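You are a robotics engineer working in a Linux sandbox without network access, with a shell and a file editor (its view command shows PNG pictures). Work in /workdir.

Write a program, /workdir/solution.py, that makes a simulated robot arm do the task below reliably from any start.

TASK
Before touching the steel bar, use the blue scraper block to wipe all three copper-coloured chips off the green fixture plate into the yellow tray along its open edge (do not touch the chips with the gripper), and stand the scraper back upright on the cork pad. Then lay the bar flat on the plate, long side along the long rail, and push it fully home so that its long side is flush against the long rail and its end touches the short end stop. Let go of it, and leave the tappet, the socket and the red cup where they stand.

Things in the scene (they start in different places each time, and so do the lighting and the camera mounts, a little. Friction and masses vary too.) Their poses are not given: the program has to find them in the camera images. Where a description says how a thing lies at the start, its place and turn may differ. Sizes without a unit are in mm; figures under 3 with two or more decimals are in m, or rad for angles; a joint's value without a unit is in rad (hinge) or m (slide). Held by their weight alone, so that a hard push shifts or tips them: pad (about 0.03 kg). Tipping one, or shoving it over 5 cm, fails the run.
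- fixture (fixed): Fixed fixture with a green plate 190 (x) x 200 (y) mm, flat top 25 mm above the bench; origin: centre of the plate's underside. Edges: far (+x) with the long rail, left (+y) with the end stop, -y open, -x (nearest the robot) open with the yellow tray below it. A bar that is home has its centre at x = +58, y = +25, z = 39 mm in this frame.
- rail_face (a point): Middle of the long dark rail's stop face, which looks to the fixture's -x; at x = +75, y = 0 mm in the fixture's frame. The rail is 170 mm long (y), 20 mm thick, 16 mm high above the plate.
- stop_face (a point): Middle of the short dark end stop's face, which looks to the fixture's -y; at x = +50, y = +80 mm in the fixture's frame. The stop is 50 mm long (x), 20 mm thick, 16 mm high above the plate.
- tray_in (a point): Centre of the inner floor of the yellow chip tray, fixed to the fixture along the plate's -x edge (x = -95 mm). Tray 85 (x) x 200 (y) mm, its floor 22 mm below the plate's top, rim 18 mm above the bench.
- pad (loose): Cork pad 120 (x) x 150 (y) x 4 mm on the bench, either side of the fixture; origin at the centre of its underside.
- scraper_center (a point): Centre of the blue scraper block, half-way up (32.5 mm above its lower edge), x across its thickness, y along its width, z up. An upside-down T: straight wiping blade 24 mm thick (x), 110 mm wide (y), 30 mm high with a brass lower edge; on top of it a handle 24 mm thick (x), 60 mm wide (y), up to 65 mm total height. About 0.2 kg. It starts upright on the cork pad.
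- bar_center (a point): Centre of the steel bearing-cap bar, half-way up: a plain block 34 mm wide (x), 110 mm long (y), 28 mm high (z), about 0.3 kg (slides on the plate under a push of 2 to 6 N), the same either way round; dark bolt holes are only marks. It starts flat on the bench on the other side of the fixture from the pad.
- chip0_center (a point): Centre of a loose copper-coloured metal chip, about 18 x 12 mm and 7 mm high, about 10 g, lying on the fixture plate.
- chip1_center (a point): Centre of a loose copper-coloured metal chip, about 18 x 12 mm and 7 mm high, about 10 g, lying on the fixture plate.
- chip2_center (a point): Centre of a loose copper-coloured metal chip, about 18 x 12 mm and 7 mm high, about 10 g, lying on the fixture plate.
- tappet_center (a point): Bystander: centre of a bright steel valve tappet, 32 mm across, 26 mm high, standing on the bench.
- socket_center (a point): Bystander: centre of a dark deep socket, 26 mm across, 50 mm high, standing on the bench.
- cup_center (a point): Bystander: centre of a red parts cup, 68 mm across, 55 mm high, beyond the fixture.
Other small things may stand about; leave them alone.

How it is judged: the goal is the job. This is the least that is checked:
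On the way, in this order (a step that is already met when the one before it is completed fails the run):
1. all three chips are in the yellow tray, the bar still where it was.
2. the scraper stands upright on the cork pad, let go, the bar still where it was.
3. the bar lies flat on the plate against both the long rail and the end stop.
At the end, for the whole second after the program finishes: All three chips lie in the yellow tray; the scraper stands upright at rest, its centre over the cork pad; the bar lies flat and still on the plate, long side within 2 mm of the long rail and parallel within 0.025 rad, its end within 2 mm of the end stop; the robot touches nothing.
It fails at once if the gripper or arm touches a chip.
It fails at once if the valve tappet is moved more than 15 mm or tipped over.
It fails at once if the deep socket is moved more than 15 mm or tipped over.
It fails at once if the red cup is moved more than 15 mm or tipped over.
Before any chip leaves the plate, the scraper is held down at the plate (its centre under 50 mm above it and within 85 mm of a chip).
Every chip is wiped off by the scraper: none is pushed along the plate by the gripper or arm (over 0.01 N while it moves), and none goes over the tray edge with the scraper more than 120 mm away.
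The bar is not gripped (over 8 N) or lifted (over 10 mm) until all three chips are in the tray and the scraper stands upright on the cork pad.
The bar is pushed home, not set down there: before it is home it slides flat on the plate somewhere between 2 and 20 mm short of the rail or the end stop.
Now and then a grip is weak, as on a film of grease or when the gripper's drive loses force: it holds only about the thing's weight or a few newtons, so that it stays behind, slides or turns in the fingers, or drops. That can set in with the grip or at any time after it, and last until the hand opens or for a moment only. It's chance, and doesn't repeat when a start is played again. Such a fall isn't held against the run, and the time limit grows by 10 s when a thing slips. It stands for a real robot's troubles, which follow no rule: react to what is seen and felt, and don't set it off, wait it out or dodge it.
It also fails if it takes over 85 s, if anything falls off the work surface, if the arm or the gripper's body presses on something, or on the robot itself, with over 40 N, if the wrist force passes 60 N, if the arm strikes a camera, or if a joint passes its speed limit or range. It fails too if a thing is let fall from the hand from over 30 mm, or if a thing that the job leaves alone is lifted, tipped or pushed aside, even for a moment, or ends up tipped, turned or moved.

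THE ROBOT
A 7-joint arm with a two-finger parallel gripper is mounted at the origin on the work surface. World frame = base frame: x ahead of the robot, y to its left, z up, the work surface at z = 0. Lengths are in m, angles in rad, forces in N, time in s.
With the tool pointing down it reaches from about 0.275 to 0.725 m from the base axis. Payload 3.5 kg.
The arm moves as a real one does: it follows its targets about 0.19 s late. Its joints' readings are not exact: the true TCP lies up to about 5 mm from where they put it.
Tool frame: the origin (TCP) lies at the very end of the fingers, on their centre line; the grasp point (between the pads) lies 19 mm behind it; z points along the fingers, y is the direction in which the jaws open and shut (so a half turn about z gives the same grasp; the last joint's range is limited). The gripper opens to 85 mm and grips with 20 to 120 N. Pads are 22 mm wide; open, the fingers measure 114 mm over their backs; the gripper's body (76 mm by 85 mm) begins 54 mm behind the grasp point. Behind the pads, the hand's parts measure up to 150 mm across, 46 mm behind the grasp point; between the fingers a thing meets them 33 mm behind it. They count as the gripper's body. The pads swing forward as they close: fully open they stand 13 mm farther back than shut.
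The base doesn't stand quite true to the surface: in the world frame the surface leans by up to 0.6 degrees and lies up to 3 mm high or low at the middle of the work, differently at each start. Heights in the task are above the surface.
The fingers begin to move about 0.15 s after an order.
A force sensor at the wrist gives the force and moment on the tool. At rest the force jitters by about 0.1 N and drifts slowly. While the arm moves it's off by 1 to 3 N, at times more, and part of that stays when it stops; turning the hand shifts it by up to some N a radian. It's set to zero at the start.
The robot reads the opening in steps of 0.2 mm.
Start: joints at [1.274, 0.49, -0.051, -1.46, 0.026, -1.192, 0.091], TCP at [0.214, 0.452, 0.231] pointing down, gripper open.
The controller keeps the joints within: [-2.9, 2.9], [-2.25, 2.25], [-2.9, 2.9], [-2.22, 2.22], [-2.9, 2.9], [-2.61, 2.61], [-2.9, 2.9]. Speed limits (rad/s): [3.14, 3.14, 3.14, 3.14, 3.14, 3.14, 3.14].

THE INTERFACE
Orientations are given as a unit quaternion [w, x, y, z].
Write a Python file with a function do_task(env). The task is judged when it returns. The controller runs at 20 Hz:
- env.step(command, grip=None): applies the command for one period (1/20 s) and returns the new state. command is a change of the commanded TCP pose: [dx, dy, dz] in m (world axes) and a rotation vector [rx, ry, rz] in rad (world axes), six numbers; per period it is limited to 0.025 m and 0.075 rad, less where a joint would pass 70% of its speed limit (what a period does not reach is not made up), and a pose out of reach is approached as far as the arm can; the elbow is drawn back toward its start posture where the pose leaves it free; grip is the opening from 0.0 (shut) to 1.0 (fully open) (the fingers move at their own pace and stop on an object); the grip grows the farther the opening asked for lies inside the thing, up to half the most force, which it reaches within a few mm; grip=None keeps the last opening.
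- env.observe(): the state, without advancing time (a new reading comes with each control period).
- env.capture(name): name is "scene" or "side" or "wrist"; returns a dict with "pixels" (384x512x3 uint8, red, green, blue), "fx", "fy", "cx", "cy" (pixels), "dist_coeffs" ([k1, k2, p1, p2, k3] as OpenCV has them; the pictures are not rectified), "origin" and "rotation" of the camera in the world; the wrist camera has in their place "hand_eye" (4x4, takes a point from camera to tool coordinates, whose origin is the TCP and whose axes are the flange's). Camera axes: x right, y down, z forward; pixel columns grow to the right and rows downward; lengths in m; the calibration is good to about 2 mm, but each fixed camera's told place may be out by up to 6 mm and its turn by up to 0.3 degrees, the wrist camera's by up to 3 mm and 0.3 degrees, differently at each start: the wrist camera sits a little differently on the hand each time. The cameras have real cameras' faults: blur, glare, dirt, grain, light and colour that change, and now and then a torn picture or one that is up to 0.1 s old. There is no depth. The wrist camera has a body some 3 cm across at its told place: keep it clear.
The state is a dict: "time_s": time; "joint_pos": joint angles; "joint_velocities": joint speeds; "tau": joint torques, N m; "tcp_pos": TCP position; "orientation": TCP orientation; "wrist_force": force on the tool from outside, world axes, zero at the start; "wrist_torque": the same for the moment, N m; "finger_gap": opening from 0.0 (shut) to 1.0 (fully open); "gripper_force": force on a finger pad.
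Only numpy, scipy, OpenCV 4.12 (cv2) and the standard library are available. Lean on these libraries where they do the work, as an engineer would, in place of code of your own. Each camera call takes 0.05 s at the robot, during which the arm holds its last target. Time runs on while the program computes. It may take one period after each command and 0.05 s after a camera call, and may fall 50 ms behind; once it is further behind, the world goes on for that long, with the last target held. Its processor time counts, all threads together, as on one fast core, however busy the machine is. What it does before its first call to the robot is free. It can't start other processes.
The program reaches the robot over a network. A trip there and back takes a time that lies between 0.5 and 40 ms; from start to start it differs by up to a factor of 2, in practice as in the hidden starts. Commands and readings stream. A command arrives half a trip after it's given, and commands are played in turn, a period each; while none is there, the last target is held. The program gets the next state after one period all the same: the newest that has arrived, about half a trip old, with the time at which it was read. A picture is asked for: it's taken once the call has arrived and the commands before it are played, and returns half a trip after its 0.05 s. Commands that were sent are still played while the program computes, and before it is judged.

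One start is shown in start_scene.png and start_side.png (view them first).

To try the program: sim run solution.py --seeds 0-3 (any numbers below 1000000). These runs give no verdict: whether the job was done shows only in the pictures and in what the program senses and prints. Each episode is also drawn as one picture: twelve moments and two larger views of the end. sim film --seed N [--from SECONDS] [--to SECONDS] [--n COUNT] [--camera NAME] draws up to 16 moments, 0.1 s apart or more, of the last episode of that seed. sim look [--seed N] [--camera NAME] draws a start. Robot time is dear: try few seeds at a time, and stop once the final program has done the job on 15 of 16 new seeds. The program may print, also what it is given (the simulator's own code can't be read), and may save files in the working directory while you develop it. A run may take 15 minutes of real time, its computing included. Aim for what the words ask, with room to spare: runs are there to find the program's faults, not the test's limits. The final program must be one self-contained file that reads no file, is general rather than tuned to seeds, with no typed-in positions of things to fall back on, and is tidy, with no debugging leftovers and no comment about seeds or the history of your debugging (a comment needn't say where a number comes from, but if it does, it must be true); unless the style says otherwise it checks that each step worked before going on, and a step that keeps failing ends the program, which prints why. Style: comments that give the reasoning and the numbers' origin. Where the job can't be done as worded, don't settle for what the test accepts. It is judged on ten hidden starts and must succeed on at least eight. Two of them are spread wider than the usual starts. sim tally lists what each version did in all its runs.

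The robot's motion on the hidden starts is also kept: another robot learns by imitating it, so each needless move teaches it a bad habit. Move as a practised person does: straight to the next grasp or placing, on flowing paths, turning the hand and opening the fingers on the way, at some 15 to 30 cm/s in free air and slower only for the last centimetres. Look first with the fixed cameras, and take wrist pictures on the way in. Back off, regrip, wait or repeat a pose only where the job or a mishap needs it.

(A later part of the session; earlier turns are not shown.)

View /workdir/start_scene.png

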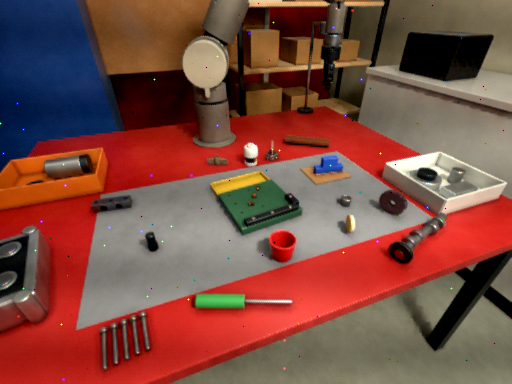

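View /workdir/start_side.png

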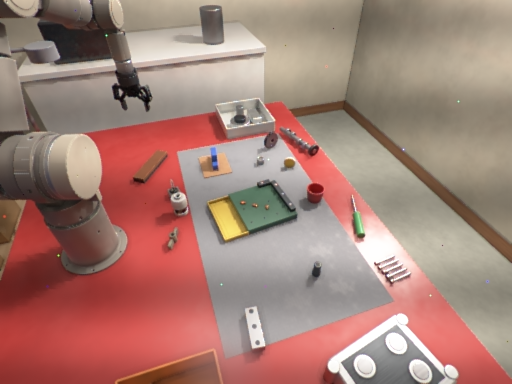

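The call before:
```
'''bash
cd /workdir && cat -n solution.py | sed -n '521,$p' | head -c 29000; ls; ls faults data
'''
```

```text
   521	
   522	def find_chips(sights):
   523	    """The three most copper-coloured places on the plate, from (view, fixture pose in it) pairs.
   524	
   525	    Returns rows of x, y (fixture frame) and strength.
   526	    """
   527	    total, seen = 0, 0
   528	    for view, fixture in sights:
   529	        view = view.without(FIXTURE.boxes[1:3], fixture, 3 * MM)
   530	        image, free = view.plan(fixture @ flat_pose(0, 0, PLATE_TOP + 4 * MM), (0.19, 0.2), MM)
   531	        red, *others = cv2.split(cv2.GaussianBlur(image, None, 1.0))
   532	        copper = 0.25
   533	        for other in others:
   534	            # Redder than the plate round it (which glare may turn white), and redder than grey.
   535	            ratio = (red - other) / (red + other + 60)
   536	            plate = cv2.medianBlur((ratio[::2, ::2] * 127 + 128).astype(np.uint8), 31)
   537	            plate = (cv2.resize(plate, ratio.shape[::-1]).astype(np.float32) - 128) / 127
   538	            copper = np.minimum(copper, np.minimum(ratio - plate, 2 * ratio + 0.04))
   539	        usable = cv2.erode(free.astype(np.uint8), np.ones((7, 7), np.uint8))
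   540	        total = total + cv2.blur(np.maximum(copper, 0), (7, 7)) * usable
   541	        seen = seen + usable
   542	    evidence = total / np.maximum(seen, 1)
   543	    evidence[:6] = evidence[:, :6] = evidence[:, -6:] = 0  # the tray and the bench show along the rims
   544	    chips = []
   545	    for _ in range(3):
   546	        i, j = np.unravel_index(evidence.argmax(), evidence.shape)
   547	        chips.append(((i - 95) * MM, (j - 100) * MM, evidence[i, j]))
   548	        cv2.circle(evidence, (int(j), int(i)), 13, 0, -1)
   549	    return np.array(chips)
   550	
   551	
   552	# ------------------------------------------------------------------ the arm
   553	
   554	DT = 0.05
   555	LAG = 0.2  # the arm follows its target this late
   556	START_TARGET = (0.214, 0.452, 0.231)  # the robot's stated start; the arm itself sags up to 6 mm from it
   557	STROKE = 85 * MM
   558	FREE_SPEED, TURN_SPEED = 0.27, 1.1  # m/s, rad/s; the controller allows 0.5 and 1.5
   559	TOUCH_SPEED = 0.012  # with the lag and about 10 N/mm of stiffness (measured), a touch peaks near 20 N
   560	FIRM_GRIP = 20  # N; a sound grip reads about 60
   561	# From a fit of the reported TCP to the joint angles. The straight arm reaches 0.748 from shoulder to wrist.
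   562	SHOULDER, HAND_LENGTH, WRIST_REACH = np.array([0, 0, 0.345]), 0.361, 0.742
   563	
   564	
   565	class Mishap(Exception):
   566	    """A step went wrong in a way that looking again and retrying may mend."""
   567	
   568	
   569	class Slip(Mishap):
   570	    """The grip failed; the thing may well be lying just where it was."""
   571	
   572	
   573	class GiveUp(Exception):
   574	    """The job cannot be finished."""
   575	
   576	
   577	class Arm:
   578	    """Motion, touch and pictures. Moves are added into one queue of steps, so overlapping ones blend."""
   579	
   580	    def __init__(self, env):
   581	        self.env = env
   582	        self.state = env.observe()
   583	        self.target = hand_down(START_TARGET, yaw_of(self.pose))
   584	        self.queue = np.zeros((0, 6))
   585	        self.last_step = np.zeros(6)
   586	        self.opening = STROKE
   587	        self.gripped = None  # the fingers' gap on the thing in hand, if there is one
   588	        self.last_firm = self.pose  # where the hand was when the grip last felt sound
   589	        self.readings = [self.reading()]
   590	        self.unloaded = self.reading()  # the force sensor just before the latest touch
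   591	        self.free_steps = 0  # steps since the last contact that was meant
   592	        self.hand_eye = None
   593	        self.resync(10 * MM)
   594	
   595	    @property
   596	    def pose(self):
   597	        return quat_pose(self.state["tcp_pos"], self.state["orientation"])
   598	
   599	    @property
   600	    def goal(self):
   601	        return nudge(self.target, self.queue.sum(0))
   602	
   603	    @property
   604	    def gap(self):
   605	        return self.state["finger_gap"] * STROKE
   606	
   607	    @property
   608	    def firm(self):
   609	        return self.state["gripper_force"] > FIRM_GRIP
   610	
   611	    def reading(self):
   612	        return np.r_[self.state["wrist_force"], self.state["wrist_torque"]]
   613	
   614	    def load(self):
   615	        """Force and moment of the present contact. The sensor drifts, so it is zeroed before each touch."""
   616	        return self.reading() - self.unloaded
   617	
   618	    def add(self, delta, cruise, ramp):
   619	        """Queue a change of pose that takes `cruise` seconds at full speed, with smooth ramps at both ends."""
   620	        bell = np.sin(np.linspace(0, np.pi, round(ramp / DT) + 2))[1:-1]
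   621	        profile = np.convolve(np.ones(max(round(cruise / DT), 1)), bell)
   622	        self.queue = np.pad(self.queue, ((0, max(len(profile) - len(self.queue), 0)), (0, 0)))
   623	        self.queue[:len(profile)] += np.outer(profile / profile.sum(), delta)
   624	
   625	    def move(self, pose, speed=FREE_SPEED, ramp=0.6):
   626	        """Queue a straight move from where the queued motion ends. A short one never reaches full speed."""
   627	        wrist = apply(pose, (0, 0, -HAND_LENGTH)) - SHOULDER
   628	        # A goal out of reach is drawn in: the elbow could snap through its straight pose and hang downward.
   629	        pose = make_pose(wrist * min(WRIST_REACH / np.linalg.norm(wrist) - 1, 0)) @ pose
   630	        delta = pose_change(self.goal, pose)
   631	        cruise = max(np.linalg.norm(delta[:3]) / speed, np.linalg.norm(delta[3:]) / TURN_SPEED)
   632	        if cruise < ramp:
   633	            cruise = ramp = max(np.sqrt(cruise * ramp), 0.15)
   634	        self.add(delta, cruise, ramp)
   635	
   636	    def rise(self, height):
   637	        if height > self.goal[2, 3] + 3 * MM:
   638	            self.move(at_height(self.goal, height), 0.18, 0.45)
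   639	
   640	    def brake(self):
   641	        """Stop smoothly; a descent is stopped at once, as something may now lie under the fingers."""
   642	        self.queue = np.outer([0.75, 0.5, 0.25], self.last_step)
   643	        if self.last_step[2] < 0:
   644	            self.queue[:, 2] = max(self.pose[2, 3] - self.target[2, 3], 0), 0, 0
   645	
   646	    def ease(self, share):
   647	        """Drop the queued motion and take back a share of the target's lead over the arm, and so of a contact force."""
   648	        self.queue = np.r_[share * (self.pose[:3, 3] - self.target[:3, 3]), 0, 0, 0][None]
   649	        self.free_steps = 0
   650	        self.tick()
   651	        self.last_step = np.zeros(6)
   652	
   653	    def resync(self, tolerance=6 * MM):
   654	        """At rest: catch up with steps the controller has dropped. Joint friction alone leaves up to 4 mm."""
   655	        error = pose_change(self.target, self.pose)
   656	        if np.linalg.norm(error[:3]) > tolerance or np.linalg.norm(error[3:]) > 0.03:
   657	            self.target = self.pose
   658	
   659	    def tick(self, shift=(0, 0, 0), turn=0.0):
   660	        """Play one period of the queue, plus a shift and a turn about the vertical."""
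   661	        step = self.queue[:1].sum(0) + np.r_[shift, 0, 0, turn]
   662	        self.queue, self.last_step, self.target = self.queue[1:], step, nudge(self.target, step)
   663	        self.state = self.env.step(step, self.opening / STROKE)
   664	        self.readings.append(self.reading())
   665	        self.free_steps += 1
   666	        if self.gripped and self.firm and self.gap > self.gripped - MM:
   667	            self.last_firm = self.pose
   668	        if self.gripped and self.gap < self.gripped - 5 * MM:
   669	            self.gripped = None
   670	            raise Slip("it slipped out of the fingers")
   671	
   672	    def run(self, lead=0.0):
   673	        """Play the queue, in free air, until `lead` seconds before its end (or after it, if negative)."""
   674	        for _ in range(len(self.queue) - round(lead / DT)):
   675	            self.tick()
   676	            jolt = np.linalg.norm((self.reading() - np.median(self.readings[-10:], axis=0))[:3])
   677	            if self.free_steps > 16 and jolt > 14:  # moving alone disturbs the sensor by about 3 N
   678	                self.ease(1.0)
   679	                raise Mishap("the hand bumped into something")
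   680	
   681	    def run_for(self, seconds):
   682	        self.run(len(self.queue) * DT - seconds)
   683	
   684	    def lower(self, height, doubt):
   685	        """Go down until a touch is felt, which is expected within `doubt` of this TCP height. True if it was."""
   686	        speed = max(-self.last_step[2] / DT, 0)
   687	        self.unloaded = np.median(self.readings[-4:], axis=0)
   688	        while self.pose[2, 3] > height - doubt - 4.5 * MM and self.target[2, 3] > height - doubt - 12 * MM:
   689	            room = self.goal[2, 3] - height - doubt
   690	            speed = min(speed + 0.02, np.clip(TOUCH_SPEED + 5 * room, TOUCH_SPEED, 0.12))
   691	            self.tick(-speed * DT * UP)
   692	            if self.load()[2] > (3.5 if speed < 0.03 else 7):
   693	                self.ease(0.5)
   694	                return True
   695	            if self.pose[2, 3] > height + doubt:
   696	                self.unloaded = np.median(self.readings[-5:], axis=0)
   697	        self.ease(0.5)
   698	        return False
   699	
   700	    def press(self, force, floor):
   701	        """The step in height that keeps the held thing pressed down with this force, not going below `floor`."""
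   702	        self.free_steps = 0
   703	        load = self.load()[2]
   704	        # 0.02 mm per N and step is about half the gain at which the lag would make it oscillate.
   705	        step = -0.17 * MM if load < 1.5 else min(0.02 * MM * (load - force), 0.5 * MM)
   706	        return UP * (step if self.pose[2, 3] > floor else max(step, 0))
   707	
   708	    def close(self):
   709	        """Shut the fingers until they stand still on something or have had ample time to."""
   710	        self.opening = 0.0
   711	        for count in range(14):
   712	            before = self.gap
   713	            self.tick()
   714	            if count > 3 and before - self.gap < 0.3 * MM and self.firm:
   715	                break
   716	        self.free_steps = 0
   717	
   718	    def release(self, opening):
   719	        """Open the fingers, waiting only until they are under way: the next move starts a lag later anyway."""
   720	        start = self.gap
   721	        self.gripped, self.opening = None, opening
   722	        for _ in range(12):
   723	            self.tick()
   724	            if self.gap > start + 3 * MM:
   725	                break
   726	        self.free_steps = 0
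   727	
   728	    def fixed_views(self, frames):
   729	        """Both fixed cameras; the median of several frames removes grain and a torn one."""
   730	        views = []
   731	        for name in ("scene", "side"):
   732	            shots = [self.env.capture(name) for _ in range(frames)]
   733	            shot = dict(shots[0], pixels=np.median([each["pixels"] for each in shots], axis=0).astype(np.uint8))
   734	            views.append(View(shot, quat_pose(shot["origin"], shot["rotation"])))
   735	        return views
   736	
   737	    def calibrate(self):
   738	        """Correct the wrist camera's told place, a few mm out, by where it sees the open finger pads."""
   739	        shot = self.env.capture("wrist")
   740	        views = [View(shot, shot["hand_eye"])]
   741	        usual = make_pose(np.array([-2.4, -0.7, -0.8]) * MM)  # the mean offset measured over a dozen starts
   742	        pads = search(PADS, usual, views, [3.5 * MM] * 3 + [0] * 3)
   743	        pads, support = refine(PADS, pads, views, [3 * MM] * 3 + [1e-5] * 3)
   744	        if support < 0.1 or np.abs(pose_change(usual, pads)).max() > 4 * MM:  # more than the mount can be out
   745	            pads = usual
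   746	        self.hand_eye = inv(pads) @ shot["hand_eye"]
   747	
   748	    def look(self):
   749	        """A wrist picture without the hand itself, and the TCP pose from which it was taken."""
   750	        before = self.pose
   751	        shot = self.env.capture("wrist")
   752	        self.state = self.env.observe()
   753	        tool = mean_pose([before, self.pose], [2, 1])  # it is taken early in the call
   754	        half = self.gap / 2 / MM
   755	        tip = -0.2 * max(half - 15, 0)  # the pads draw back as they open
   756	        # Pad, knuckle and outer link of each finger, and the palm, as they show in the picture.
   757	        parts = [box_mm(x, side * (half + np.array(y)), z) for side in (-1, 1) for x, y, z in (
   758	            ((-12, 12), (0.5, 14), (-50, tip)), ((-14, 14), (1, 36), (-85, -44)), ((-14, 14), (20, 60), (-95, -68)))]
   759	        parts.append(box_mm((-19, 19), (-43, 43), (-110, -88)))
   760	        return View(shot, tool @ self.hand_eye).without(parts, tool), tool
   761	
   762	
   763	# ------------------------------------------------------------------ the job
   764	
   765	TRAVEL_HEIGHT = 0.135  # of the empty hand's TCP: clears the scraper and the bottles and cans on the bench
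   766	CARRY_HEIGHT = 0.068  # of a carried thing's underside: clears the 50 mm socket, yet a drop stays short
   767	OPENING = 62 * MM  # 14 mm to spare on each side of the bar; fully open would only sweep a wider path
   768	SCRAPER_GRIP = 35 * MM  # TCP above the blade's edge: most of the handle in the pads, fingers far above the chips
   769	BAR_GRIP = 6 * MM  # TCP above the bar's centre: 8 mm of it in the pads, fingertips 4 mm above the rail
   770	BAR_SHORT = 12 * MM  # the bar is laid down this far from the rail and the stop, and pushed from there
   771	TWIST_LIMIT = 2.5  # rad between the hand's yaw and its bearing; the last joint stops at 2.9
   772	SEEN = {FIXTURE: 0.2, SCRAPER: 0.22, BAR: 0.3}  # least support of a true wrist fit; typical is twice that
   773	CHIP_SEEN = 0.05  # least strength of a chip; typical is 0.15 to 0.25
   774	ATTEMPTS = 4
   775	
   776	
   777	class Job:
   778	    """What is known about the scene, and the steps of the task."""
   779	
   780	    def __init__(self, env):
   781	        self.arm = Arm(env)
   782	        self.place = {}  # shape -> its pose in the arm's world when it last lay or stood
   783	        self.held = None  # the pose, in the tool frame, of the thing last gripped
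   784	        self.slipped = False  # whether that thing has moved in the fingers since
   785	        self.stand = None  # where the scraper stood on the pad
   786	        self.chips = None  # x, y in the fixture's frame of those on the plate; None if they need a new look
   787	        self.fixture_seen = None  # the fixture as each fixed camera sees it
< truncated 69 characters >andidates
   789	
   790	    def say(self, text):
   791	        print(f"{self.arm.state['time_s']:5.1f} s  {text}")
   792	
   793	    def run(self):
   794	        self.survey()
   795	        first_sight = self.place[FIXTURE]
   796	        self.persist(self.clear_plate, SCRAPER)
   797	        # By now the wrist camera has shown how far the fixed cameras' world is from the arm's.
   798	        correction = self.place[FIXTURE][:3, 3] - first_sight[:3, 3]
   799	        self.place[BAR] = make_pose(correction) @ self.place[BAR]
   800	        self.persist(self.seat_bar, BAR)
   801	
   802	    def persist(self, step, shape):
   803	        """Do a step; after a mishap find its part again and carry on from there, a few times at most."""
   804	        trouble = None
   805	        for _ in range(ATTEMPTS):
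   806	            try:
   807	                if trouble:
   808	                    self.recover(shape, trouble)
   809	                return step()
   810	            except Mishap as mishap:
   811	                trouble = mishap
   812	                self.say(f"{step.__name__}: {mishap}")
   813	        self.arm.brake()
   814	        self.arm.run()
   815	        raise GiveUp(f"{step.__name__} failed {ATTEMPTS} times, the last because {trouble}")
   816	
   817	    # ---- looking
   818	
   819	    def survey(self):
   820	        self.arm.calibrate()
   821	        views = self.arm.fixed_views(3)
   822	        self.fixture_seen, fixture, support = find_fixture(views)
   823	        if support < SEEN[FIXTURE]:
   824	            raise GiveUp("the fixed cameras do not show the fixture")
   825	        chips = find_chips(zip(views, self.fixture_seen))
   826	        if chips[:, 2].min() < CHIP_SEEN / 2:
   827	            raise GiveUp("the fixed cameras do not show three chips on the plate")
   828	        on_pad = [flat_pose(0, 0, 4 * MM, yaw) for yaw in np.radians(np.arange(-90, 90, 6))]
   829	        _, scraper, support = fit_each(SCRAPER_AFAR, find_scrapers(views, on_pad, 1)[0], views, 20 * MM, 0.2)
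   830	        if support < SEEN[SCRAPER] / 2:
   831	            raise GiveUp("the fixed cameras do not show the scraper")
   832	        # The bar lies on the other side of the fixture, its centre well beyond the plate's edge.
   833	        side = -np.sign(apply(inv(fixture), scraper[:3, 3])[1])
   834	        plan = Plan((0.5, fixture[1, 3] + side * 0.35), (0.6, 0.6), np.arange(-90, 90, 7.5))
   835	        beside = side * ((plan.cells - fixture[:2, 3]) @ fixture[:2, 1]) > 0.12
   836	        bar, *self.other_bars = (fit_each(BAR, pose, views, 10 * MM, 0.08)[1]
   837	                                 for pose in find_bars(views, plan, 0, 3, beside))
   838	        self.place = {FIXTURE: fixture, SCRAPER: scraper, BAR: bar}
   839	        self.chips = chips[:, :2]
   840	
   841	    def see(self, shape, shift, rise, turn):
   842	        """Update a thing's place from the wrist camera; a second picture covers for a torn one."""
   843	        for _ in range(2):
   844	            pose, support = locate(shape, self.place[shape], self.arm.look()[0], shift, rise, turn)
   845	            if support > SEEN[shape]:
   846	                self.place[shape] = levelled(pose)
   847	                return self.place[shape]
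   848	        raise Mishap("it is not where it was expected")
   849	
   850	    def see_held(self, shape):
   851	        """Check in a wrist picture that the held thing has not slid or turned. Returns the rest of the picture."""
   852	        for _ in range(2):
   853	            view, tool = self.arm.look()
   854	            on_hand = copy.copy(view)
   855	            on_hand.pose = self.arm.hand_eye
   856	            # Between flat pads it can only slide along them and turn about the jaws' axis.
   857	            pose = search(shape, self.held, [on_hand], [12 * MM, 0, 24 * MM, 0, 0, 0])
   858	            pose, support = refine(shape, pose, [on_hand], [5 * MM, MM, 5 * MM, 0.003, 0.01, 0.01])
   859	            moved = np.linalg.norm(pose[:3, 3] - self.held[:3, 3])
   860	            # Fits of a thing that has not moved scatter by up to 5 mm (scraper) and 2 mm (bar).
   861	            if support > SEEN[shape] and moved < (8 * MM if shape is SCRAPER else 3 * MM):
   862	                break
   863	        else:
   864	            self.slipped = True
   865	            if support > SEEN[shape]:
   866	                self.held = make_pose(pose[:3, 3] - self.held[:3, 3]) @ self.held
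   867	        return view.without(shape.boxes, tool @ self.held, 3 * MM)
   868	
   869	    def see_fixture(self, view, shift):
   870	        pose, support = fit(FIXTURE, self.place[FIXTURE], [view], shift, shift / 2, 0.02, 0.003)
   871	        if support > SEEN[FIXTURE]:
   872	            self.place[FIXTURE] = levelled(pose)
   873	        return support > SEEN[FIXTURE]
   874	
   875	    def see_chips(self):
   876	        """Look for chips on the plate with all three cameras, the scraper in hand."""
   877	        self.arm.run(-LAG)
   878	        sights = [(self.see_held(SCRAPER), self.place[FIXTURE])]
   879	        hand = [box_mm((-40, 40), (-75, 75), (-400, -45)), box_mm((-12, 12), (-30, 30), (-45, 0))]
   880	        for view, fixture in zip(self.arm.fixed_views(1), self.fixture_seen):
   881	            tool = fixture @ inv(self.place[FIXTURE]) @ self.arm.pose
   882	            sights.append((view.without(hand, tool).without(SCRAPER.boxes, tool @ self.held, 6 * MM), fixture))
   883	        chips = find_chips(sights)
   884	        self.chips = chips[chips[:, 2] > CHIP_SEEN, :2]
   885	
   886	    # ---- handling
   887	
   888	    def top_grip(self, shape, height, destination):
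   889	        """The tool's pose on a thing taken from above across its thickness.
   890	
   891	        Of the two ways round, it is the one with the smaller turn that keeps the last joint in range at both ends.
   892	        """
   893	        if abs(wrap(yaw_of(self.place[shape]) - yaw_of(destination))) > np.pi / 2:
   894	            self.place[shape] = self.place[shape] @ HALF_TURN
   895	
   896	        def cost(grip):
   897	            start, end = self.place[shape] @ grip, destination @ grip
   898	            turn = wrap(yaw_of(end) - yaw_of(start))
   899	            twist = max(abs(yaw_of(start) - bearing(start)), abs(yaw_of(start) + turn - bearing(end)))
   900	            return abs(yaw_of(start) - yaw_of(self.arm.goal)) + 20 * max(twist - TWIST_LIMIT, 0)
   901	
   902	        return min((hand_down((0, 0, height), turn) for turn in (np.pi / 2, -np.pi / 2)), key=cost)
   903	
   904	    def cross_to(self, pose, lead):
   905	        """Move across to a pose, curving out of a rise that is still under way once most of it is done."""
   906	        arm = self.arm
   907	        while arm.goal[2, 3] - arm.target[2, 3] > 25 * MM:
   908	            arm.run_for(DT)
   909	        turn = yaw_of(pose) - yaw_of(arm.goal)
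   910	        if abs(turn) > 3:  # the short way round might run the last joint into its stop
   911	            arm.move(nudge(arm.goal, np.r_[0, 0, 0, 0, 0, turn / 2]))
   912	            arm.run(0.6)
   913	        arm.move(pose)
   914	        arm.run(lead)
   915	
   916	    def pick(self, shape, grip, width, opening=OPENING):
   917	        """Come in along the fingers' direction, correcting twice from wrist pictures, and take hold."""
   918	        arm = self.arm
   919	
   920	        def short_of(pose, distance):
   921	            return pose @ grip @ flat_pose(0, 0, -distance)
   922	
   923	        pose = self.place[shape]
   924	        self.held = None
   925	        offset = pose_change(pose @ grip, arm.goal)
   926	        if np.linalg.norm(offset[:2]) > 10 * MM or np.linalg.norm(offset[3:]) > 0.1:  # else it is there, after a slip
   927	            arm.rise(TRAVEL_HEIGHT)
   928	            self.cross_to(short_of(pose, max(TRAVEL_HEIGHT - (pose @ grip)[2, 3], 0.08)), lead=1.0)
   929	            arm.opening = opening
   930	            arm.run(0.3)
   931	            arm.move(short_of(pose, 14 * MM), 0.12, 0.5)
   932	            arm.run_for(0.4)  # now the hand only sinks, so a late picture costs no accuracy sideways
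   933	            pose = self.see(shape, 20 * MM, 8 * MM, 0.25)
   934	        if np.linalg.norm(offset[:3]) > 20 * MM:
   935	            arm.move(short_of(pose, 14 * MM), 0.08, 0.3)
   936	            arm.run(0.4)
   937	        arm.move(short_of(pose, 2 * MM), 0.04, 0.3)
   938	        arm.run(-DT)
   939	        arm.resync()
   940	        pose = self.see(shape, 4 * MM, 8 * MM, 0.03)  # close up and nearly at rest: this one settles the height
   941	        arm.move(pose @ grip, 0.03, 0.15)
   942	        arm.run(DT)
   943	        arm.close()
   944	        if not arm.firm and arm.gap > width / 2:
   945	            self.say("the grip is weak; taking hold again")
   946	            arm.release(width + 16 * MM)
   947	            arm.run(-LAG)
   948	            arm.close()
   949	        if not arm.firm or abs(arm.gap - width) > 4 * MM:
   950	            arm.release(opening)
   951	            raise Mishap(f"no firm grip on it (gap {arm.gap / MM:.0f} mm)")
   952	        # The pads have squared the thing up and centred it between them.
   953	        x, _, z = (inv(arm.pose) @ pose)[:3, 3]
   954	        self.held = make_pose((x, 0, z) - inv(grip)[:3, 3]) @ inv(grip)
   955	        self.slipped, arm.gripped = False, arm.gap
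   956	
   957	    def lift(self, shape):
   958	        """Start lifting, and check after the first centimetre that the thing comes along."""
   959	        arm = self.arm
   960	        start, ground = arm.pose[2, 3], shape.lowest(arm.pose @ self.held)
   961	        arm.rise(start + max(self.place[FIXTURE][2, 3] + CARRY_HEIGHT - ground, 35 * MM))
   962	        while arm.pose[2, 3] < start + 10 * MM and len(arm.queue) and arm.firm:
   963	            arm.run_for(DT)
   964	        if arm.firm:
   965	            self.see_held(shape)
   966	        if self.slipped or not arm.firm:
   967	            if arm.target[2, 3] < start + 20 * MM:  # it has hardly left the ground
   968	                arm.ease(1.0)
   969	            else:
   970	                arm.brake()
   971	                arm.run(-LAG)
   972	                self.see_held(shape)
   973	                arm.lower(arm.pose[2, 3] + ground - shape.lowest(arm.pose @ self.held), 5 * MM)
   974	            self.held = None
   975	            arm.release(arm.gap + 20 * MM)
   976	            raise Slip("the grip gave way as it was lifted")
   977	
   978	    def put_down(self, shape, where, doubt, on_fixture):
   979	        """Carry the held thing to the pose `where()` and lower it until it touches. True if that was felt."""
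   980	        arm = self.arm
   981	        height = self.place[FIXTURE][2, 3] + CARRY_HEIGHT - shape.lowest(where())
   982	        self.cross_to(make_pose(height * UP) @ where() @ inv(self.held), lead=0.3)
   983	        # The descent starts gently, as a thing that has slid down in the fingers would land early.
   984	        arm.move(make_pose(-10 * MM * UP) @ arm.goal, 0.04, 0.25)
   985	        arm.run(DT)
   986	        view = self.see_held(shape)
   987	        if on_fixture:
   988	            arm.tick(-1.5 * MM * UP)
   989	            if not (self.see_fixture(view, 16 * MM) or self.see_fixture(self.see_held(shape), 25 * MM)):
   990	                raise Mishap("the wrist camera does not show the fixture")
   991	        tool = where() @ inv(self.held)
   992	        arm.move(at_height(tool, arm.goal[2, 3]), 0.06, 0.2)
   993	        return arm.lower(tool[2, 3], doubt + 8 * MM * self.slipped)
   994	
   995	    def let_go(self, shape, opening):
   996	        self.place[shape], self.held = levelled(self.arm.pose @ self.held), None
   997	        self.arm.release(opening)
   998	
   999	    # ---- the scraper
  1000	
  1001	    def clear_plate(self):
  1002	        arm = self.arm
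  1003	        if not arm.gripped:
  1004	            if self.place[SCRAPER][2, 2] < np.cos(np.radians(45)):
  1005	                self.right_scraper()
  1006	            if self.chips is not None and not len(self.chips) and self.scraper_stands():
  1007	                return
  1008	            self.pick(SCRAPER, self.top_grip(SCRAPER, SCRAPER_GRIP, self.place[FIXTURE]), 24 * MM)
  1009	            if self.stand is None:
  1010	                self.stand = self.place[SCRAPER]
  1011	            self.lift(SCRAPER)
  1012	        if self.chips is None:
  1013	            self.see_chips()
  1014	        for _ in range(ATTEMPTS):
  1015	            if len(self.chips):
  1016	                self.wipe()
  1017	        if len(self.chips):
  1018	            raise GiveUp(f"{len(self.chips)} chip(s) still on the plate after {ATTEMPTS} strokes")
  1019	        self.say("the plate is clear")
  1020	        self.put_down(SCRAPER, lambda: self.stand, 3 * MM, on_fixture=False)
  1021	        self.let_go(SCRAPER, OPENING)
  1022	        arm.rise(TRAVEL_HEIGHT)
  1023	        arm.run(0.5)
  1024	        self.see(SCRAPER, 8 * MM, 10 * MM, 0.06)
  1025	        if not self.scraper_stands():
  1026	            raise Mishap("it does not stand on its spot on the pad")
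  1027	        self.say("the scraper stands on its pad")
  1028	
  1029	    def scraper_stands(self):
  1030	        """Upright within 2 cm of where it stood at first, which is near the middle of the 120 x 150 mm pad."""
  1031	        pose = self.place[SCRAPER]
  1032	        return pose[2, 2] > 0.99 and np.linalg.norm(pose[:2, 3] - self.stand[:2, 3]) < 20 * MM
  1033	
  1034	    def stroke_start(self):
  1035	        """The blade's pose behind as many chips as one stroke takes."""
  1036	        x, y = self.chips.T
  1037	        taken = y < y.min() + 86 * MM  # leaves 12 mm of the 110 mm blade beyond the outer chips
  1038	        middle = (y[taken].max() +calib.py
data
dev.py
faults
grab.py
ov.py
pics
plot.py
rp.py
show.py
solution.py
start_scene.png
start_side.png
survey.py
t1.py
t10.py
t11.py
t12.py
t13.py
t2.py
t3.py
t4.py
t5.py
t6.py
t7.py
t8.py
t9.py
task.py
tray.py
view1.py
vis.py
data:
cal_7842.pkl
cal_7843.pkl
fits_14895.pkl
fits_14896.pkl
fits_14898.pkl
fits_14899.pkl
fits_20345.pkl
fits_22386.pkl
fits_22388.pkl
fits_22392.pkl
fits_22395.pkl
fits_29864.pkl
fits_29865.pkl
fits_29866.pkl
fits_29868.pkl
fits_6728.pkl
fits_6729.pkl
fits_6731.pkl
g0_873.pkl
g10_4985.pkl
g11_5489.pkl
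g1_1492.pkl
g2_1490.pkl
g3_1493.pkl
g4_1491.pkl
g5_3222.pkl
g6_3383.pkl
g7_3411.pkl
g8_3414.pkl
g9_4341.pkl
run_10065.pkl
run_10067.pkl
run_13249.pkl
run_13251.pkl
run_13253.pkl
run_13254.pkl
run_14895.pkl
run_14896.pkl
run_14898.pkl
run_14899.pkl
run_16672.pkl
run_16835.pkl
run_20345.pkl
run_22386.pkl
run_22388.pkl
run_22392.pkl
run_22395.pkl
run_29864.pkl
run_29865.pkl
run_29866.pkl
run_29868.pkl
run_6728.pkl
run_6729.pkl
run_6731.pkl
survey.pkl

faults:
a.txt.used
b.txt.used
c.txt.used
d.txt.used
e.txt.used
f.txt.used
```

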